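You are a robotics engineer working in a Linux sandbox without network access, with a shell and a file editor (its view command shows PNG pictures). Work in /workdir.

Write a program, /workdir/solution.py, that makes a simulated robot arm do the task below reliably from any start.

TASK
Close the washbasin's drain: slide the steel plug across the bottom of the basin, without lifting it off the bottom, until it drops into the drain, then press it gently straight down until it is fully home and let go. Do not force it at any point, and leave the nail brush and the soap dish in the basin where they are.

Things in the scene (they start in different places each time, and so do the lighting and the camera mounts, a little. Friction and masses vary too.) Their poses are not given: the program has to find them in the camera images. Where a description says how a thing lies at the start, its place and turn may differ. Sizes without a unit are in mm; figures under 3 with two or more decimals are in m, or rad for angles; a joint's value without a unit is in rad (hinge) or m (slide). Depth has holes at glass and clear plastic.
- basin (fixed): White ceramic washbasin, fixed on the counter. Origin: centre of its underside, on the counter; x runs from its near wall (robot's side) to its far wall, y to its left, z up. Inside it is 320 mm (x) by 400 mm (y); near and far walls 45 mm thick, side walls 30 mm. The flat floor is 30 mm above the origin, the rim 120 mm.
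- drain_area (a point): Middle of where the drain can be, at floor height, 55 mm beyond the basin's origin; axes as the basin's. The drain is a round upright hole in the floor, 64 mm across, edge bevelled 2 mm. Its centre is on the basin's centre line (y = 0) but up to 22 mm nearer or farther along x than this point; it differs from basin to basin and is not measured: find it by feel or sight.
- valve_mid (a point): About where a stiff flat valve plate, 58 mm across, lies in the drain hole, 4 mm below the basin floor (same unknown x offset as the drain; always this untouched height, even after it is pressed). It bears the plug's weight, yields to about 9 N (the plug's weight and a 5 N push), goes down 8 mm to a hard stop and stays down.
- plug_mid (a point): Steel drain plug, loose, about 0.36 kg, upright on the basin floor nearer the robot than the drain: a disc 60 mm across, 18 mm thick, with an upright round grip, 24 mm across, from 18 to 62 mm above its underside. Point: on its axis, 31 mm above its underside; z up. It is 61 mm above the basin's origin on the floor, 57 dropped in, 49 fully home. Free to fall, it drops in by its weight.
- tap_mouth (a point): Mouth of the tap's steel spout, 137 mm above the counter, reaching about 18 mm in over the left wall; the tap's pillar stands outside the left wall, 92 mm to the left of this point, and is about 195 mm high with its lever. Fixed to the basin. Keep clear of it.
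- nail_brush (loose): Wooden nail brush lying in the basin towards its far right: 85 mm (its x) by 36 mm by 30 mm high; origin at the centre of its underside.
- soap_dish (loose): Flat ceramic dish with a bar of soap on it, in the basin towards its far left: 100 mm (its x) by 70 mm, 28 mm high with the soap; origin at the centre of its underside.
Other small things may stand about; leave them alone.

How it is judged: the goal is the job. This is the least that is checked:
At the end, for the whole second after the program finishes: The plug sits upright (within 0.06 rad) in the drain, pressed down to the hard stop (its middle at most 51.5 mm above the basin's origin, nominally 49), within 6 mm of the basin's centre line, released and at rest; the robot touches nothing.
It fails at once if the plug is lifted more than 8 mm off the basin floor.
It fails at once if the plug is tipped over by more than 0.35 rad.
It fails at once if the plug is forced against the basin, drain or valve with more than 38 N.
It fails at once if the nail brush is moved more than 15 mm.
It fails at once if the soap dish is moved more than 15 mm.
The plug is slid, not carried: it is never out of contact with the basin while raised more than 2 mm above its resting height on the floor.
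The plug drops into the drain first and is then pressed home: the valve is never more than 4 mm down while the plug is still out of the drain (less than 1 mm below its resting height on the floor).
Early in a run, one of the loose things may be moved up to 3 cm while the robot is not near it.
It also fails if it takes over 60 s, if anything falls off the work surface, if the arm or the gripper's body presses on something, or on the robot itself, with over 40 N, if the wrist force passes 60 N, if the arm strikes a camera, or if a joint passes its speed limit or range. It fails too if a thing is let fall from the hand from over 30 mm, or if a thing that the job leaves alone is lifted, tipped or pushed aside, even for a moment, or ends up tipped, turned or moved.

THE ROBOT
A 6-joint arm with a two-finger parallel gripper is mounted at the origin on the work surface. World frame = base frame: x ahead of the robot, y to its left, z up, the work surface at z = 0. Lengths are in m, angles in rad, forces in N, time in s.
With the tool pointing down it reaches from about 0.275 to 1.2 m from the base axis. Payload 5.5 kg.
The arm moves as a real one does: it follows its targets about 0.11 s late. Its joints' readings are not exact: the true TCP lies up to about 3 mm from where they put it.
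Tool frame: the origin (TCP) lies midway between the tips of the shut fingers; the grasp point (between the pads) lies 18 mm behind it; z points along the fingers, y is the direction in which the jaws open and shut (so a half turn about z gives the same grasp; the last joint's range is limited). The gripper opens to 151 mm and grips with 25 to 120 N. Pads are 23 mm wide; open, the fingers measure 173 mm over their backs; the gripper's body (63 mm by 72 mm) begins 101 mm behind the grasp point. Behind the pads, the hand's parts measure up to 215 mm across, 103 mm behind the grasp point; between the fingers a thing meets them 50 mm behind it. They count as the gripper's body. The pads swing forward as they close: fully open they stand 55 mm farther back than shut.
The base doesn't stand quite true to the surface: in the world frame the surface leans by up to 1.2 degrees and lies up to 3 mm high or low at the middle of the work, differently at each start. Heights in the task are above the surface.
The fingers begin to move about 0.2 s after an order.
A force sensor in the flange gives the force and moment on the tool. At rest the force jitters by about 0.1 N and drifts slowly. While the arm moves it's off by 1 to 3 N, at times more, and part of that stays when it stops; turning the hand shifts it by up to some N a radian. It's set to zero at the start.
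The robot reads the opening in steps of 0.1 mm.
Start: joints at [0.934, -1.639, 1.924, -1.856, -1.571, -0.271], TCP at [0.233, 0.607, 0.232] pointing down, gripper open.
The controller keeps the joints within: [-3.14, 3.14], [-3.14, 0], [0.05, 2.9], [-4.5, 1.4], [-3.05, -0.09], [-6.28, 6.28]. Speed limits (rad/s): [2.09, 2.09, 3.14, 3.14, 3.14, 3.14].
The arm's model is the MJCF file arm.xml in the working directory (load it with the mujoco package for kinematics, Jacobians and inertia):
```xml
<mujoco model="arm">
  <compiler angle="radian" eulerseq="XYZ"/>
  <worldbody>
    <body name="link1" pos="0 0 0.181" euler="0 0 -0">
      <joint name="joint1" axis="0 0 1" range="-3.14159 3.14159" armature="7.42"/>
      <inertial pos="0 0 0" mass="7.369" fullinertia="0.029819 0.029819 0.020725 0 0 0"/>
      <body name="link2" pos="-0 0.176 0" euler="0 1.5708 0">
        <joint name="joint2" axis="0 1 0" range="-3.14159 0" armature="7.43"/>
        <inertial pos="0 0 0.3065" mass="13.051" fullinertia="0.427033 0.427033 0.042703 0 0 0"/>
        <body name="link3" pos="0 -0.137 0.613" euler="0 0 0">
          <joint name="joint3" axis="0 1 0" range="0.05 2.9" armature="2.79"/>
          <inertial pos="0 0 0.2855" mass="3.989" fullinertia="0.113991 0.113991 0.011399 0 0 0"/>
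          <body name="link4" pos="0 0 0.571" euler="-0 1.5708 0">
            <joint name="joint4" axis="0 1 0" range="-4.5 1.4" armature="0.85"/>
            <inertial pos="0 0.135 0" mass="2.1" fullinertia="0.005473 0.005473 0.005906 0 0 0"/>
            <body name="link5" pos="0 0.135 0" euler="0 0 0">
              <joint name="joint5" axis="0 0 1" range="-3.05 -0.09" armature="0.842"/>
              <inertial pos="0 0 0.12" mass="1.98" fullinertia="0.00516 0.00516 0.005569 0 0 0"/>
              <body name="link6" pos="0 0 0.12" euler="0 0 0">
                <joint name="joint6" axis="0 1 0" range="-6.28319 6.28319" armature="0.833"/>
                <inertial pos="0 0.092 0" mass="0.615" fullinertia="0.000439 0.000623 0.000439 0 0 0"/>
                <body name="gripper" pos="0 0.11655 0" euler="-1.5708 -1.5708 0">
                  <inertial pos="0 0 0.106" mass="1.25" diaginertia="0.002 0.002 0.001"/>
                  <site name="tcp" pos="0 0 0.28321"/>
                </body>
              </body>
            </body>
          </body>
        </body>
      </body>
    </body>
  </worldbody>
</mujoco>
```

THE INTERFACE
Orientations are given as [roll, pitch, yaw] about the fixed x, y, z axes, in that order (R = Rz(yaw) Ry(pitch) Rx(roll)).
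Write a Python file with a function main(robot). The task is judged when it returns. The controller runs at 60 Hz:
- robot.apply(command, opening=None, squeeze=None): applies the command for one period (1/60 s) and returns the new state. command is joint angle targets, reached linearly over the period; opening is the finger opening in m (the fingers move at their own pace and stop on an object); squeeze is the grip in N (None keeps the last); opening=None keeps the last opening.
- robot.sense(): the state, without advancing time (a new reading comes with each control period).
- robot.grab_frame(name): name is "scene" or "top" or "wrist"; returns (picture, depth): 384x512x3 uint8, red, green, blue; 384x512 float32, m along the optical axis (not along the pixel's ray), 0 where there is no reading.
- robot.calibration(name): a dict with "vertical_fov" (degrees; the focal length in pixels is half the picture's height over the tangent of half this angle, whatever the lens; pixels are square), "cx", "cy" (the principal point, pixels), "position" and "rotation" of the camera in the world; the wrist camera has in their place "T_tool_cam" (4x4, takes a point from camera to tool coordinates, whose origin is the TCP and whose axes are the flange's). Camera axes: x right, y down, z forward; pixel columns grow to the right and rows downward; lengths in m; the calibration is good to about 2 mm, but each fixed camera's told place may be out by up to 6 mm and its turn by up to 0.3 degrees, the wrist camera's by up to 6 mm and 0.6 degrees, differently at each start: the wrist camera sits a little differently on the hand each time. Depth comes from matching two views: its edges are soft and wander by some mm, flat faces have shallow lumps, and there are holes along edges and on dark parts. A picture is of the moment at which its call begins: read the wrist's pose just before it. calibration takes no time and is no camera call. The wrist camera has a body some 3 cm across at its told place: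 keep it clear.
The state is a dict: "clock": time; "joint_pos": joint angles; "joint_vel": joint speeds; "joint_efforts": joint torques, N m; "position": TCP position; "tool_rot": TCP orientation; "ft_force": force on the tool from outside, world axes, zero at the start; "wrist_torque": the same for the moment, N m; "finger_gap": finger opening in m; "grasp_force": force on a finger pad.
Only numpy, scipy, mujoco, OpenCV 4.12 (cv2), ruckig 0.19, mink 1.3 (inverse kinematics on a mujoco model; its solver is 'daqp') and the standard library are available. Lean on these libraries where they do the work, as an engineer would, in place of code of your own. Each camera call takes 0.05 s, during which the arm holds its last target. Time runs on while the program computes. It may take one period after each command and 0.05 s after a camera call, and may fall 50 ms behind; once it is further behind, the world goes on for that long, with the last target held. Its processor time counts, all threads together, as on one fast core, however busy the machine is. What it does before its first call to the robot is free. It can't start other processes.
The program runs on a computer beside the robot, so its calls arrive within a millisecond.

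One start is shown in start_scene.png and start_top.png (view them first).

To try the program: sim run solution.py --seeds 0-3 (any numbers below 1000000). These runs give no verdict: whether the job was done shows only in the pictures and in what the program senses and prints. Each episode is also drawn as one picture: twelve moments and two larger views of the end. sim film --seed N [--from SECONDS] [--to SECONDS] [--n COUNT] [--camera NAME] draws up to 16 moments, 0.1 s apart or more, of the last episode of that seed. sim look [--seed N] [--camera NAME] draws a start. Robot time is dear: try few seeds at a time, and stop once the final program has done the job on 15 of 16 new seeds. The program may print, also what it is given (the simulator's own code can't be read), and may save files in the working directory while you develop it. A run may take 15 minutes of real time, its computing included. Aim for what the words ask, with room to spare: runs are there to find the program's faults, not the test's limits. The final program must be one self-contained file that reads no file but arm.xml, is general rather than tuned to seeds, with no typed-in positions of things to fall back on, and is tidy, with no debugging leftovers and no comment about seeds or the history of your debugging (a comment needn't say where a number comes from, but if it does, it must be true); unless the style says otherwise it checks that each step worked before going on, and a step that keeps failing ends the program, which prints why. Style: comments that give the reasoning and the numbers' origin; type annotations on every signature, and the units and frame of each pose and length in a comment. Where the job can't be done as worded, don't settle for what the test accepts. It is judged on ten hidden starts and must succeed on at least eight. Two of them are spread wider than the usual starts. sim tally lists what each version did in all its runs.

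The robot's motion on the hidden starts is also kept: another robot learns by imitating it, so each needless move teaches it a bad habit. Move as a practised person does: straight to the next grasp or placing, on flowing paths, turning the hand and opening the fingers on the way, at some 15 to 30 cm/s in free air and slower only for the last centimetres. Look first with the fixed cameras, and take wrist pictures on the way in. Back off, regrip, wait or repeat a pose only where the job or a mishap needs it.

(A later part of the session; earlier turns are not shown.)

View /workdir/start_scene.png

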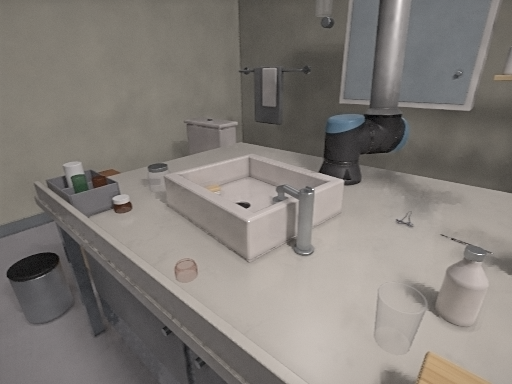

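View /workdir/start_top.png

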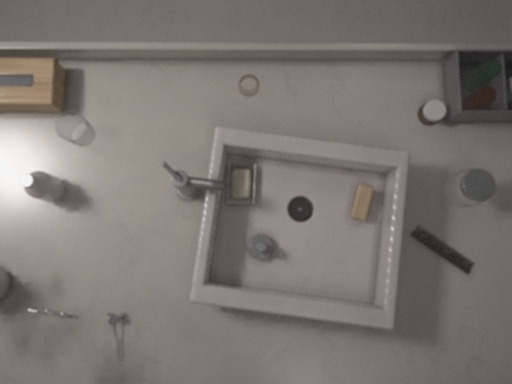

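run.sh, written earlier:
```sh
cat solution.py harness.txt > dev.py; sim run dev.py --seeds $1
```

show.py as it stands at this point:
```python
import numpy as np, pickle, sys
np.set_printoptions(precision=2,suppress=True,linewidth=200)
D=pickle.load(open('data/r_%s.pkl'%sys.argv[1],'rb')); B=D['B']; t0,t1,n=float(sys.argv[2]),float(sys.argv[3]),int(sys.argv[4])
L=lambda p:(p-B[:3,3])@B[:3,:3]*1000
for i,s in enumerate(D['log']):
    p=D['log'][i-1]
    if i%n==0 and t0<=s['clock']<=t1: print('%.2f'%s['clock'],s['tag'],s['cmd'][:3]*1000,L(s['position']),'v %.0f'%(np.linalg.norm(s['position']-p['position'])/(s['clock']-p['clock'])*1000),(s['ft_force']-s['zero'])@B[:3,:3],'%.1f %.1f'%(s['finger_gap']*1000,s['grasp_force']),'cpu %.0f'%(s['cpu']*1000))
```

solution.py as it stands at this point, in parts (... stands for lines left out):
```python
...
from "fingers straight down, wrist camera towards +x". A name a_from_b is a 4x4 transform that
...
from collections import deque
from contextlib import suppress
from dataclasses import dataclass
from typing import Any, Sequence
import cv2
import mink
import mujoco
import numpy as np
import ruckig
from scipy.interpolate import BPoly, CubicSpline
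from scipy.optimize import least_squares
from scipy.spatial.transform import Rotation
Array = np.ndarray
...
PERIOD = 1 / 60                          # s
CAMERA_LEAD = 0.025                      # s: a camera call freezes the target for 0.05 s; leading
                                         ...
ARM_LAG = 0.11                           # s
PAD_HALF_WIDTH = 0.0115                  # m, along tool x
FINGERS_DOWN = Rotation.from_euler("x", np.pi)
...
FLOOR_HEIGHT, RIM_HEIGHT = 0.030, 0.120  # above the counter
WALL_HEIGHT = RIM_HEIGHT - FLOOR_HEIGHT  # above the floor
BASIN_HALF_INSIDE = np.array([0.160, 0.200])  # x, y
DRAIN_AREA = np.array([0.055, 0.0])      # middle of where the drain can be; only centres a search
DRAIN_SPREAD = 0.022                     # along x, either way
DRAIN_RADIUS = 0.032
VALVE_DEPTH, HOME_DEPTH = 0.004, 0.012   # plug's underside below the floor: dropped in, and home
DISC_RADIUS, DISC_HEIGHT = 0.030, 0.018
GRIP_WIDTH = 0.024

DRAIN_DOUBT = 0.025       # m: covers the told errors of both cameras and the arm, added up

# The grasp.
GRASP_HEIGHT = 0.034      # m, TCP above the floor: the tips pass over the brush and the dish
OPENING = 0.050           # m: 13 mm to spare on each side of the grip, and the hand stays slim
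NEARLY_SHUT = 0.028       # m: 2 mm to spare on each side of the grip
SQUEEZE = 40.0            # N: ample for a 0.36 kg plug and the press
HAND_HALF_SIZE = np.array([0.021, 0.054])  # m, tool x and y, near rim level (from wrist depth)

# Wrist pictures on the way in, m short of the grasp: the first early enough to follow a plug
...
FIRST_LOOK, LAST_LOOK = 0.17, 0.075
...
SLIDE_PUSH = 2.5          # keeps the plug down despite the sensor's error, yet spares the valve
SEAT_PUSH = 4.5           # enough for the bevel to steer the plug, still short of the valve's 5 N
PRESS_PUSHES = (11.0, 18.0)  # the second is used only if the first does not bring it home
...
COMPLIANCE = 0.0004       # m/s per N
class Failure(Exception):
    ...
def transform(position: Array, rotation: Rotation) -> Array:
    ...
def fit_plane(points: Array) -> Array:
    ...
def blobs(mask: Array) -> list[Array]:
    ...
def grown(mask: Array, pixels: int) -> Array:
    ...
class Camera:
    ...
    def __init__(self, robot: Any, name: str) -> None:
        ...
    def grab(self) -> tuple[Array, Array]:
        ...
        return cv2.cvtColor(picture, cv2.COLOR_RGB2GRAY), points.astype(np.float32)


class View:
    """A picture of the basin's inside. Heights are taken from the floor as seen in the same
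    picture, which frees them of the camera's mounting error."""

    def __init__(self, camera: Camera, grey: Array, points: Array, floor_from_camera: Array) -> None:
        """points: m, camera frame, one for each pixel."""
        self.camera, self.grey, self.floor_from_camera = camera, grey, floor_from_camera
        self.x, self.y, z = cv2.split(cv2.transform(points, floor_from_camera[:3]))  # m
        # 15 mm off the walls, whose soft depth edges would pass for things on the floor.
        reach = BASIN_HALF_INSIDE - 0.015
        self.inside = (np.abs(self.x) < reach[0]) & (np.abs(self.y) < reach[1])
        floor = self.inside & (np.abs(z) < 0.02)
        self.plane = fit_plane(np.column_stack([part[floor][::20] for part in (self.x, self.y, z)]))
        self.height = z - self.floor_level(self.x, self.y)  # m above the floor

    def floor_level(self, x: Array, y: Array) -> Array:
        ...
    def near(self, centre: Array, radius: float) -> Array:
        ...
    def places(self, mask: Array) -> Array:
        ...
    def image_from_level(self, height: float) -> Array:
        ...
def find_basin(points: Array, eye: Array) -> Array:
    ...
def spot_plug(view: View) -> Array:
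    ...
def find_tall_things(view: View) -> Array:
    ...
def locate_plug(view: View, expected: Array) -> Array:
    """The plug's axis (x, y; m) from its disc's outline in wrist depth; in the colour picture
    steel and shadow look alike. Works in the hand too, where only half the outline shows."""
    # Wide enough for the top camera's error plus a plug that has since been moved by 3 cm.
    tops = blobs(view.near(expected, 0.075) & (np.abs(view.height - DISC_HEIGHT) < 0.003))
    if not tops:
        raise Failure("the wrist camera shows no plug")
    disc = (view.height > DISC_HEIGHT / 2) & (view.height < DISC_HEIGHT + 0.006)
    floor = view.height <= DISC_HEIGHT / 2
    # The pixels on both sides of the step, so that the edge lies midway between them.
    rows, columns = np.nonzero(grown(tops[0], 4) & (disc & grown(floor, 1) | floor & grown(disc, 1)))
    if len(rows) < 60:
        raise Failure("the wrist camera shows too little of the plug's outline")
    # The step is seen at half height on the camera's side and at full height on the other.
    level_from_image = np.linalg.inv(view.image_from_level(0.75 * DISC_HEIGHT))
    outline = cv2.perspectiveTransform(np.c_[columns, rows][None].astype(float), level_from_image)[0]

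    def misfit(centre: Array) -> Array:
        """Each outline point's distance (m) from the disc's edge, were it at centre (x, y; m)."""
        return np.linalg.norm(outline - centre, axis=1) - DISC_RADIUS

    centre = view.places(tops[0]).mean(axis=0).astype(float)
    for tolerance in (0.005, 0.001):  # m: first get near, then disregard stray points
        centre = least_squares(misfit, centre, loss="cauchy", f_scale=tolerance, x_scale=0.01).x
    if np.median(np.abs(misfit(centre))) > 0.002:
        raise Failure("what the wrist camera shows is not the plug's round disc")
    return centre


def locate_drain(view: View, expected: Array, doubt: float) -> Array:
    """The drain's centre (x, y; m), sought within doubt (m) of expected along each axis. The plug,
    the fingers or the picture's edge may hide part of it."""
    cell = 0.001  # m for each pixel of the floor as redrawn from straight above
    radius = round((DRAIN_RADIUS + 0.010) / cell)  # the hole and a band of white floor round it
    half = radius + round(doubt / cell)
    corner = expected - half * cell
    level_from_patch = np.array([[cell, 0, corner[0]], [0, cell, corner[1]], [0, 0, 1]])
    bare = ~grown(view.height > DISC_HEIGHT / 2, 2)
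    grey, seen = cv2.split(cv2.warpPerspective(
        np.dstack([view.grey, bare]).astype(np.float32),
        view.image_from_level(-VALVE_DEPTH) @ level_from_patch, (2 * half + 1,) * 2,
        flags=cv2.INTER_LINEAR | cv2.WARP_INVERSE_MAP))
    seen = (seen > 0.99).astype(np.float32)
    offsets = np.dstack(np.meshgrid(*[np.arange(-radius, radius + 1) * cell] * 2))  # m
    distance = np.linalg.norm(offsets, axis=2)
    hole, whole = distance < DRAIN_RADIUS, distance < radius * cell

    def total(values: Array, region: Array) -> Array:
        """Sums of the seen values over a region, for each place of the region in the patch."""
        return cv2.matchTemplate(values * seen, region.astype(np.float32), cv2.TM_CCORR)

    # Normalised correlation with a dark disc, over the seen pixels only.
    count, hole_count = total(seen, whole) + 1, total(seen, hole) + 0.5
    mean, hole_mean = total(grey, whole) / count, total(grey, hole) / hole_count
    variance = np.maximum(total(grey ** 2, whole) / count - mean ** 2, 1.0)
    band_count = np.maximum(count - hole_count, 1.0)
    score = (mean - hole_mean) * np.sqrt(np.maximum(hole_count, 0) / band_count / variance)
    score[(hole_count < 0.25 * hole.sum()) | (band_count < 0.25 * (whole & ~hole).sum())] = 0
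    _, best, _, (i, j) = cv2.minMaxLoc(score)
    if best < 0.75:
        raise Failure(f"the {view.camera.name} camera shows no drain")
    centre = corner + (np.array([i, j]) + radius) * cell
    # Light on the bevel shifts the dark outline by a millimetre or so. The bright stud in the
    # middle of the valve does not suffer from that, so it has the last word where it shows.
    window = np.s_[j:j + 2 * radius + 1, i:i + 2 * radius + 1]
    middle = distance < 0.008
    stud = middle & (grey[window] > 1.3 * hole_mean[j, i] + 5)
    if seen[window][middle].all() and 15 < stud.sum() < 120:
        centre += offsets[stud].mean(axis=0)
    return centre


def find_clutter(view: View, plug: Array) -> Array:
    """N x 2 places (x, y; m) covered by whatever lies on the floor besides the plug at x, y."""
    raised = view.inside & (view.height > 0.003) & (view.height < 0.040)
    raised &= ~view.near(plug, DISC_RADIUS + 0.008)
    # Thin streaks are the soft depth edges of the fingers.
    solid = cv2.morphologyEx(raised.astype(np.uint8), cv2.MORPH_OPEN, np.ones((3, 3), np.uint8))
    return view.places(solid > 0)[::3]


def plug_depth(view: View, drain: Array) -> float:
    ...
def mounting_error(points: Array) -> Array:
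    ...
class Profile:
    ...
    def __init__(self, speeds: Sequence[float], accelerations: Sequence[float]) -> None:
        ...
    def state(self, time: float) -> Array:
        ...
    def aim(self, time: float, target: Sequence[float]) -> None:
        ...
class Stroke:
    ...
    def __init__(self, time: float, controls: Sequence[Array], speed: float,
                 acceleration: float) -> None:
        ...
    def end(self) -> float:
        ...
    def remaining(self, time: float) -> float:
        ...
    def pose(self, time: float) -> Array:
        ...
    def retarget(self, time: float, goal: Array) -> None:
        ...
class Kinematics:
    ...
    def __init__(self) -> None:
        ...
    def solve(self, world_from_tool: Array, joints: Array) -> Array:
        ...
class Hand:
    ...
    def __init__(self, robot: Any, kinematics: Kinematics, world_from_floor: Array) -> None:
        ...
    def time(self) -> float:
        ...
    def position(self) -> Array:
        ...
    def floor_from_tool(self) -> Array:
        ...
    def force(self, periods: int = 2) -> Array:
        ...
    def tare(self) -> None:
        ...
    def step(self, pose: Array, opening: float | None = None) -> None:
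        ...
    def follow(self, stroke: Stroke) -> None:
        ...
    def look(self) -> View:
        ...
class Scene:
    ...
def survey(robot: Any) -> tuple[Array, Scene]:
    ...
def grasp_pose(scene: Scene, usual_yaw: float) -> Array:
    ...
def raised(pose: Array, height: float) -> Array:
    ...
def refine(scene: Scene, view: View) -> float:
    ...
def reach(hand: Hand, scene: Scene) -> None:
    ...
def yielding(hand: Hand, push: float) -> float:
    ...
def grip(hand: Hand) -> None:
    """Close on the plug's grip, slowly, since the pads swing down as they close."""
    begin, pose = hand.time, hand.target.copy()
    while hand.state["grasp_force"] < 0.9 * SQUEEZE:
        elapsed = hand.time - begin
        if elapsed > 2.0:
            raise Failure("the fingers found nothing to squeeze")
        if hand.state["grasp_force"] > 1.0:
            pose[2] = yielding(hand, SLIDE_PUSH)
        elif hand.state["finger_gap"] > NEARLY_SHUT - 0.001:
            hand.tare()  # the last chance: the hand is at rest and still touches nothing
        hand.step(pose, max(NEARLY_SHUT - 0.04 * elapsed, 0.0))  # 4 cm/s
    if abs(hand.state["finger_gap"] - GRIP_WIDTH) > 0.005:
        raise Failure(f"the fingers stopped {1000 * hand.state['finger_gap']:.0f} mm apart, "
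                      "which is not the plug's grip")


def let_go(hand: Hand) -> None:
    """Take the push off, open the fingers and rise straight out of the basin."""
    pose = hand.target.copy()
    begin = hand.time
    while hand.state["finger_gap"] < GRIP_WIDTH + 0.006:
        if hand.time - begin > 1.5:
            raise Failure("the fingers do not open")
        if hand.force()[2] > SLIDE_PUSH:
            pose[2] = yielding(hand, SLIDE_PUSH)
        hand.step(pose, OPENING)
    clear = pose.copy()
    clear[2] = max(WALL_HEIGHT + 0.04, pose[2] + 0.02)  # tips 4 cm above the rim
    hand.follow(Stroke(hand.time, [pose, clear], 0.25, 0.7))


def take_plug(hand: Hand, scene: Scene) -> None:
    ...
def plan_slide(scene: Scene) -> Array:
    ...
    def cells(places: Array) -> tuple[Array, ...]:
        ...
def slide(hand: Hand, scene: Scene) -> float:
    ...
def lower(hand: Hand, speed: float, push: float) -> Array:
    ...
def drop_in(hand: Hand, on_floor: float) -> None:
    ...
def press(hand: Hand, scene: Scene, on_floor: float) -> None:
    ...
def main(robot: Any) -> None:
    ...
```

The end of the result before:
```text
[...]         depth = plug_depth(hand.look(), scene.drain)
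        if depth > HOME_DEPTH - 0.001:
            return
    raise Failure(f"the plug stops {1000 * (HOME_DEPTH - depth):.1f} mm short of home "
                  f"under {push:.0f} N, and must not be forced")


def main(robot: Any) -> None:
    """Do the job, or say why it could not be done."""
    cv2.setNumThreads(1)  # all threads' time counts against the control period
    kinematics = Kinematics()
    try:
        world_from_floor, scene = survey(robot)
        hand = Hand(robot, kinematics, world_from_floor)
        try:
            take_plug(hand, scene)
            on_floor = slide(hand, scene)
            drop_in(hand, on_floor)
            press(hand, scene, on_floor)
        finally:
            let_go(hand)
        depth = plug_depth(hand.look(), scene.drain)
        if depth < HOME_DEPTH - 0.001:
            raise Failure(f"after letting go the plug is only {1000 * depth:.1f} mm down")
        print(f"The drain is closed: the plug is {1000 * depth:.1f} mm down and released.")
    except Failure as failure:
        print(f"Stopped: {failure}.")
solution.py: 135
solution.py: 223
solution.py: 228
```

```bash
cd /workdir; python - <<'E'
s=open('solution.py').read()
def rep(a,b):
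    global s
    assert s.count(a)==1,a
    s=s.replace(a,b)
rep('''    def __init__(self, camera: Camera, grey: Array, points: Array, floor_from_camera: Array) -> None:''','''    def __init__(self, camera: Camera, grey: Array, points: Array,
                 floor_from_camera: Array) -> None:''')
rep('''        reach = BASIN_HALF_INSIDE - 0.015
        self.inside = (np.abs(self.x) < reach[0]) & (np.abs(self.y) < reach[1])''','''        bounds = BASIN_HALF_INSIDE - 0.015
        self.inside = (np.abs(self.x) < bounds[0]) & (np.abs(self.y) < bounds[1])''')
rep('''    rows, columns = np.nonzero(grown(tops[0], 4) & (disc & grown(floor, 1) | floor & grown(disc, 1)))
    if len(rows) < 60:''','''    step = grown(tops[0], 4) & (disc & grown(floor, 1) | floor & grown(disc, 1))
    pixels = np.argwhere(step)[:, ::-1].astype(float)  # column, row
    if len(pixels) < 60:''')
rep("np.c_[columns, rows][None].astype(float), level_from_image","pixels[None], level_from_image")
rep('''    raised = view.inside & (view.height > 0.003) & (view.height < 0.040)
    raised &= ~view.near(plug, DISC_RADIUS + 0.008)''','''    # From just clear of the depth noise (under 1 mm) to above the brush, the taller of the two.
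    things = view.inside & (view.height > 0.003) & (view.height < 0.040)
    things &= ~view.near(plug, DISC_RADIUS + 0.008)''')
rep("cv2.morphologyEx(raised.astype","cv2.morphologyEx(things.astype")
rep("# m, TCP above the floor: the tips pass over the brush and the dish","# m, TCP above the floor: 28 mm of grip between the pads, and the tips\n                          # just higher than the brush and the dish")
rep('''    pose = hand.target.copy()
    begin = hand.time
    while hand.state["finger_gap"] < GRIP_WIDTH + 0.006:''','''    begin, pose = hand.time, hand.target.copy()
    hand.step(pose, OPENING)
    while hand.state["finger_gap"] < GRIP_WIDTH + 0.006:''')
rep('''            pose[2] = yielding(hand, SLIDE_PUSH)
        hand.step(pose, OPENING)''','''            pose[2] = yielding(hand, SLIDE_PUSH)
        hand.step(pose)''')
rep('''    # Normalised correlation with a dark disc, over the seen pixels only.
''','''    # Normalised correlation with a dark disc, over the seen pixels only. The drain scores
    # about 0.9; the small additions keep wholly hidden places from dividing by zero.
''')
open('solution.py','w').write(s)
E
cat > t10.py <<'E'
import solution as S, numpy as np, pickle, cv2
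from scipy.spatial.transform import Rotation as Ro
np.set_printoptions(precision=1,suppress=True,linewidth=200)
class R:
    def __init__(s,f,c): s.f=f;s.c=c
    def calibration(s,n): return s.c
    def grab_frame(s,n): return s.f
mm=cv2.minMaxLoc; sc=[]
def spy(a):
    o=mm(a); sc.append(round(o[1],2)); return o
cv2.minMaxLoc=spy
for key in ('116_7','110_13','108_-7'):
  D=pickle.load(open('data/r_%s.pkl'%key,'rb')); B=D['B']
  for n,s,im,dp,c in (D['pics'][0],D['pics'][2]):
    cam=S.Camera(R((im,dp),c),n); g,P=cam.grab()
    if n=='top': T=np.linalg.inv(B)@S.transform(c['position'],Ro.from_euler('xyz',c['rotation']))
    else: T=np.linalg.inv(B)@S.transform(s['position'],Ro.from_euler('xyz',s['tool_rot']))@c['T_tool_cam']
    v=S.View(cam,g,P,T)
    if n=='top': p0=S.spot_plug(v)
    p=p0 if n=='top' else S.locate_plug(v,p0); dr=S.locate_drain(v,S.DRAIN_AREA,.037)
    m=(v.near(p,.045)&(v.height>.005)).astype(np.uint8); h0=v.height.copy(); H=v.image_from_level(0)
    for d in (.018,.024,.03,.04):
        out=[]
        for a in np.radians([0,90,180,270]):
            M=H@np.array([[1,0,(dr-p)[0]+d*np.cos(a)],[0,1,(dr-p)[1]+d*np.sin(a)],[0,0,1]])@np.linalg.inv(H)
            w=lambda x:cv2.warpPerspective(x,M,(512,384),flags=cv2.INTER_NEAREST)
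            k=w(m)>0; v.grey=np.where(k,w(g),g); v.height=np.where(k,w(h0),h0); sc.clear()
            try: out.append('%.1f(%.2f)'%(1000*np.linalg.norm(S.locate_drain(v,S.DRAIN_AREA,.037)-dr),sc[-1]))
            except S.Failure: out.append('X(%.2f)'%sc[-1])
        print(key,n,d,*out)
E
python t10.py
```

```text
116_7 top 0.018 0.5(0.93) 0.5(0.92) 3.5(0.85) 3.8(0.78)
116_7 top 0.024 0.5(0.94) 0.5(0.93) 0.5(0.93) 1.3(0.93)
116_7 top 0.03 0.5(0.94) 0.5(0.94) 1.3(0.94) 1.3(0.93)
116_7 top 0.04 0.3(0.94) 0.5(0.93) 0.5(0.93) 1.3(0.94)
116_7 wrist 0.018 2.7(0.89) 0.6(0.94) 1.4(0.95) 0.6(0.95)
116_7 wrist 0.024 0.6(0.96) 0.6(0.95) 1.4(0.95) 0.6(0.96)
116_7 wrist 0.03 0.6(0.97) 0.6(0.95) 1.4(0.95) 0.6(0.96)
116_7 wrist 0.04 0.6(0.96) 0.6(0.95) 0.0(0.95) 0.6(0.95)
110_13 top 0.018 0.0(0.94) 1.0(0.91) 2.2(0.88) 4.0(0.84)
110_13 top 0.024 0.0(0.95) 1.0(0.95) 1.0(0.93) 0.0(0.93)
110_13 top 0.03 0.0(0.95) 1.0(0.95) 1.0(0.94) 0.0(0.94)
110_13 top 0.04 0.0(0.95) 1.0(0.95) 1.0(0.95) 0.0(0.95)
110_13 wrist 0.018 3.3(0.86) 1.0(0.95) 0.6(0.96) 0.6(0.96)
110_13 wrist 0.024 0.4(0.96) 1.0(0.96) 0.6(0.96) 0.6(0.96)
110_13 wrist 0.03 0.4(0.96) 0.6(0.96) 0.6(0.96) 0.6(0.96)
110_13 wrist 0.04 0.4(0.96) 0.6(0.96) 0.1(0.96) 0.6(0.96)
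108_-7 top 0.018 1.6(0.86) 5.1(0.82) 4.8(0.80) 1.8(0.90)
108_-7 top 0.024 2.6(0.93) 1.2(0.93) 1.2(0.92) 2.6(0.92)
108_-7 top 0.03 1.8(0.94) 1.2(0.94) 1.2(0.93) 2.6(0.92)
108_-7 top 0.04 1.8(0.94) 1.2(0.94) 1.2(0.93) 2.6(0.91)
108_-7 wrist 0.018 2.2(0.92) 0.9(0.95) 1.8(0.95) 1.8(0.95)
108_-7 wrist 0.024 0.8(0.95) 0.9(0.95) 1.8(0.95) 1.8(0.95)
108_-7 wrist 0.03 0.8(0.95) 0.9(0.95) 1.8(0.95) 1.8(0.95)
108_-7 wrist 0.04 1.7(0.94) 0.0(0.95) 0.0(0.94) 1.8(0.94)
```

```bash
cd /workdir; awk 'length>100{print FILENAME": "FNR}' solution.py; sim run solution.py --seeds 1000-1007 | grep -v "printed:"
```

```text
seed 1000: ran (10.25 s)
  peaks (forces smoothed over 0.04 s; joint_speed as a share of its limit): {'wrist_N': 13.59, 'joint_speed': 0.29}
    The drain is closed: the plug is 12.0 mm down and released.
seed 1001: ran (11.47 s)
  peaks (forces smoothed over 0.04 s; joint_speed as a share of its limit): {'wrist_N': 12.61, 'joint_speed': 0.32}
    The drain is closed: the plug is 12.0 mm down and released.
seed 1002: ran (11.5 s)
  peaks (forces smoothed over 0.04 s; joint_speed as a share of its limit): {'wrist_N': 12.77, 'joint_speed': 0.37}
    The drain is closed: the plug is 12.1 mm down and released.
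seed 1003: ran (11.65 s)
  peaks (forces smoothed over 0.04 s; joint_speed as a share of its limit): {'wrist_N': 12.83, 'joint_speed': 0.31}
    The drain is closed: the plug is 12.1 mm down and released.
seed 1004: ran (11.2 s)
  peaks (forces smoothed over 0.04 s; joint_speed as a share of its limit): {'wrist_N': 14.53, 'joint_speed': 0.37}
    The drain is closed: the plug is 12.2 mm down and released.
seed 1005: ran (12.07 s)
  peaks (forces smoothed over 0.04 s; joint_speed as a share of its limit): {'wrist_N': 12.52, 'joint_speed': 0.31}
    The drain is closed: the plug is 12.0 mm down and released.
seed 1006: ran (10.77 s)
  peaks (forces smoothed over 0.04 s; joint_speed as a share of its limit): {'wrist_N': 14.5, 'joint_speed': 0.33}
    The drain is closed: the plug is 12.0 mm down and released.
seed 1007: ran (11.13 s)
  peaks (forces smoothed over 0.04 s; joint_speed as a share of its limit): {'wrist_N': 14.71, 'joint_speed': 0.37}
    The drain is closed: the plug is 11.9 mm down and released.
seed 1000 drawn, picture: /workdir/pics/film_33_1000.png
seed 1001 drawn, picture: /workdir/pics/film_33_1001.png
seed 1002 drawn, picture: /workdir/pics/film_33_1002.png
seed 1003 drawn, picture: /workdir/pics/film_33_1003.png
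seed 1004 drawn, picture: /workdir/pics/film_33_1004.png
seed 1005 drawn, picture: /workdir/pics/film_33_1005.png
seed 1006 drawn, picture: /workdir/pics/film_33_1006.png
seed 1007 drawn, picture: /workdir/pics/film_33_1007.png
8 run
```

```bash
cd /workdir; sim run solution.py --seeds 1008-1015 | grep -v "printed:\|drawn"; python - <<'E'
import cv2,glob,numpy as np
t=[]
for s in range(1000,1016):
    I=cv2.imread(glob.glob('pics/film_*_%d.png'%s)[0]); t.append(cv2.resize(I[675:,:600],(400,300),interpolation=cv2.INTER_AREA))
cv2.imwrite('a.png',np.vstack([np.hstack(t[i:i+4]) for i in range(0,16,4)]))
E
sim tally
```

View /workdir/a.png

```text
seed 1008: ran (10.78 s)
  peaks (forces smoothed over 0.04 s; joint_speed as a share of its limit): {'wrist_N': 13.77, 'joint_speed': 0.33}
    The drain is closed: the plug is 11.9 mm down and released.
seed 1009: ran (11.28 s)
  peaks (forces smoothed over 0.04 s; joint_speed as a share of its limit): {'wrist_N': 12.83, 'joint_speed': 0.32}
    The drain is closed: the plug is 12.3 mm down and released.
seed 1010: ran (11.52 s)
  peaks (forces smoothed over 0.04 s; joint_speed as a share of its limit): {'wrist_N': 13.82, 'joint_speed': 0.35}
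    The drain is closed: the plug is 12.1 mm down and released.
seed 1011: ran (10.58 s)
  peaks (forces smoothed over 0.04 s; joint_speed as a share of its limit): {'wrist_N': 13.95, 'joint_speed': 0.27}
    The drain is closed: the plug is 12.1 mm down and released.
seed 1012: ran (10.72 s)
  peaks (forces smoothed over 0.04 s; joint_speed as a share of its limit): {'wrist_N': 13.49, 'joint_speed': 0.29}
    The drain is closed: the plug is 12.1 mm down and released.
seed 1013: ran (11.02 s)
  peaks (forces smoothed over 0.04 s; joint_speed as a share of its limit): {'wrist_N': 12.81, 'joint_speed': 0.3}
    The drain is closed: the plug is 12.1 mm down and released.
seed 1014: ran (10.4 s)
  peaks (forces smoothed over 0.04 s; joint_speed as a share of its limit): {'wrist_N': 12.91, 'joint_speed': 0.28}
    The drain is closed: the plug is 11.8 mm down and released.
seed 1015: ran (10.85 s)
  peaks (forces smoothed over 0.04 s; joint_speed as a share of its limit): {'wrist_N': 13.25, 'joint_speed': 0.31}
    The drain is closed: the plug is 12.0 mm down and released.
8 run
version 1, probe.py: 4 runs, on seeds 0-3; peak wrist force 0 N, highest fall 0 mm, largest shift of a thing to be left alone 0 mm
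version 2, exp1.py: 2 runs, on seeds 0-1; peak wrist force 14 N, highest fall 0 mm, largest shift of a thing to be left alone 0 mm
version 3, dev.py: 3 runs, on seeds 0-2; peak wrist force 16 N, highest fall 0 mm, largest shift of a thing to be left alone 0 mm
version 4, dev.py: 6 runs, on seeds 3-8; peak wrist force 15 N, highest fall 0 mm, largest shift of a thing to be left alone 0 mm
version 5, dev.py: 6 runs, on seeds 7,9-13; peak wrist force 14 N, highest fall 0 mm, largest shift of a thing to be left alone 0 mm
version 6, dev.py: 1 runs, on seeds 20; peak wrist force 14 N, highest fall 0 mm, largest shift of a thing to be left alone 0 mm
version 7, dev.py: 1 runs, on seeds 21; peak wrist force 13 N, highest fall 0 mm, largest shift of a thing to be left alone 0 mm
version 8, dev.py: 1 runs, on seeds 22; peak wrist force 14 N, highest fall 0 mm, largest shift of a thing to be left alone 0 mm
version 9, dev.py: 1 runs, on seeds 23; peak wrist force 14 N, highest fall 0 mm, largest shift of a thing to be left alone 0 mm
version 10, solution.py as it stands: 16 runs, on seeds 1000-1015; peak wrist force 15 N, highest fall 0 mm, largest shift of a thing to be left alone 0 mm
```

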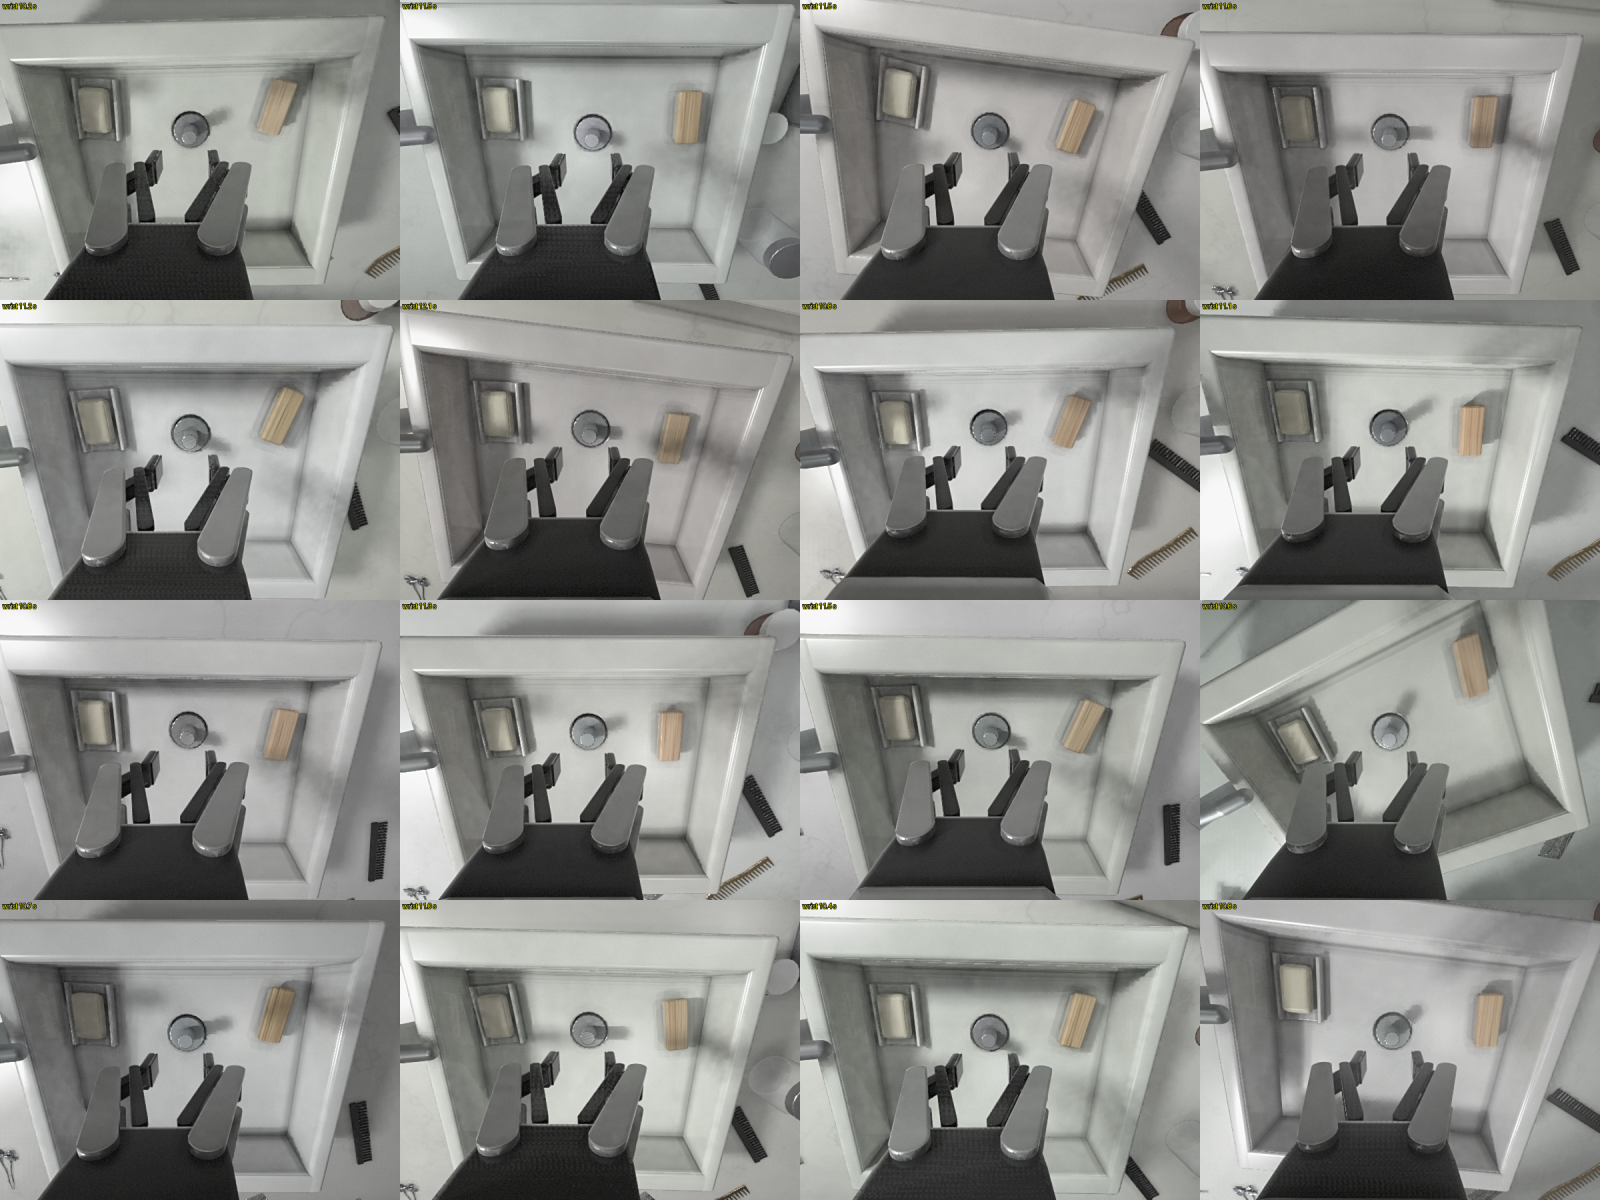

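```bash
cd /workdir; rm -rf t[0-9]*.py viz.py probe.py exp1.py dev.py show.py audit.py harness.txt run.sh a.png b.png data __pycache__; ls
```

```text
arm.xml
pics
solution.py
start_scene.png
start_top.png
```

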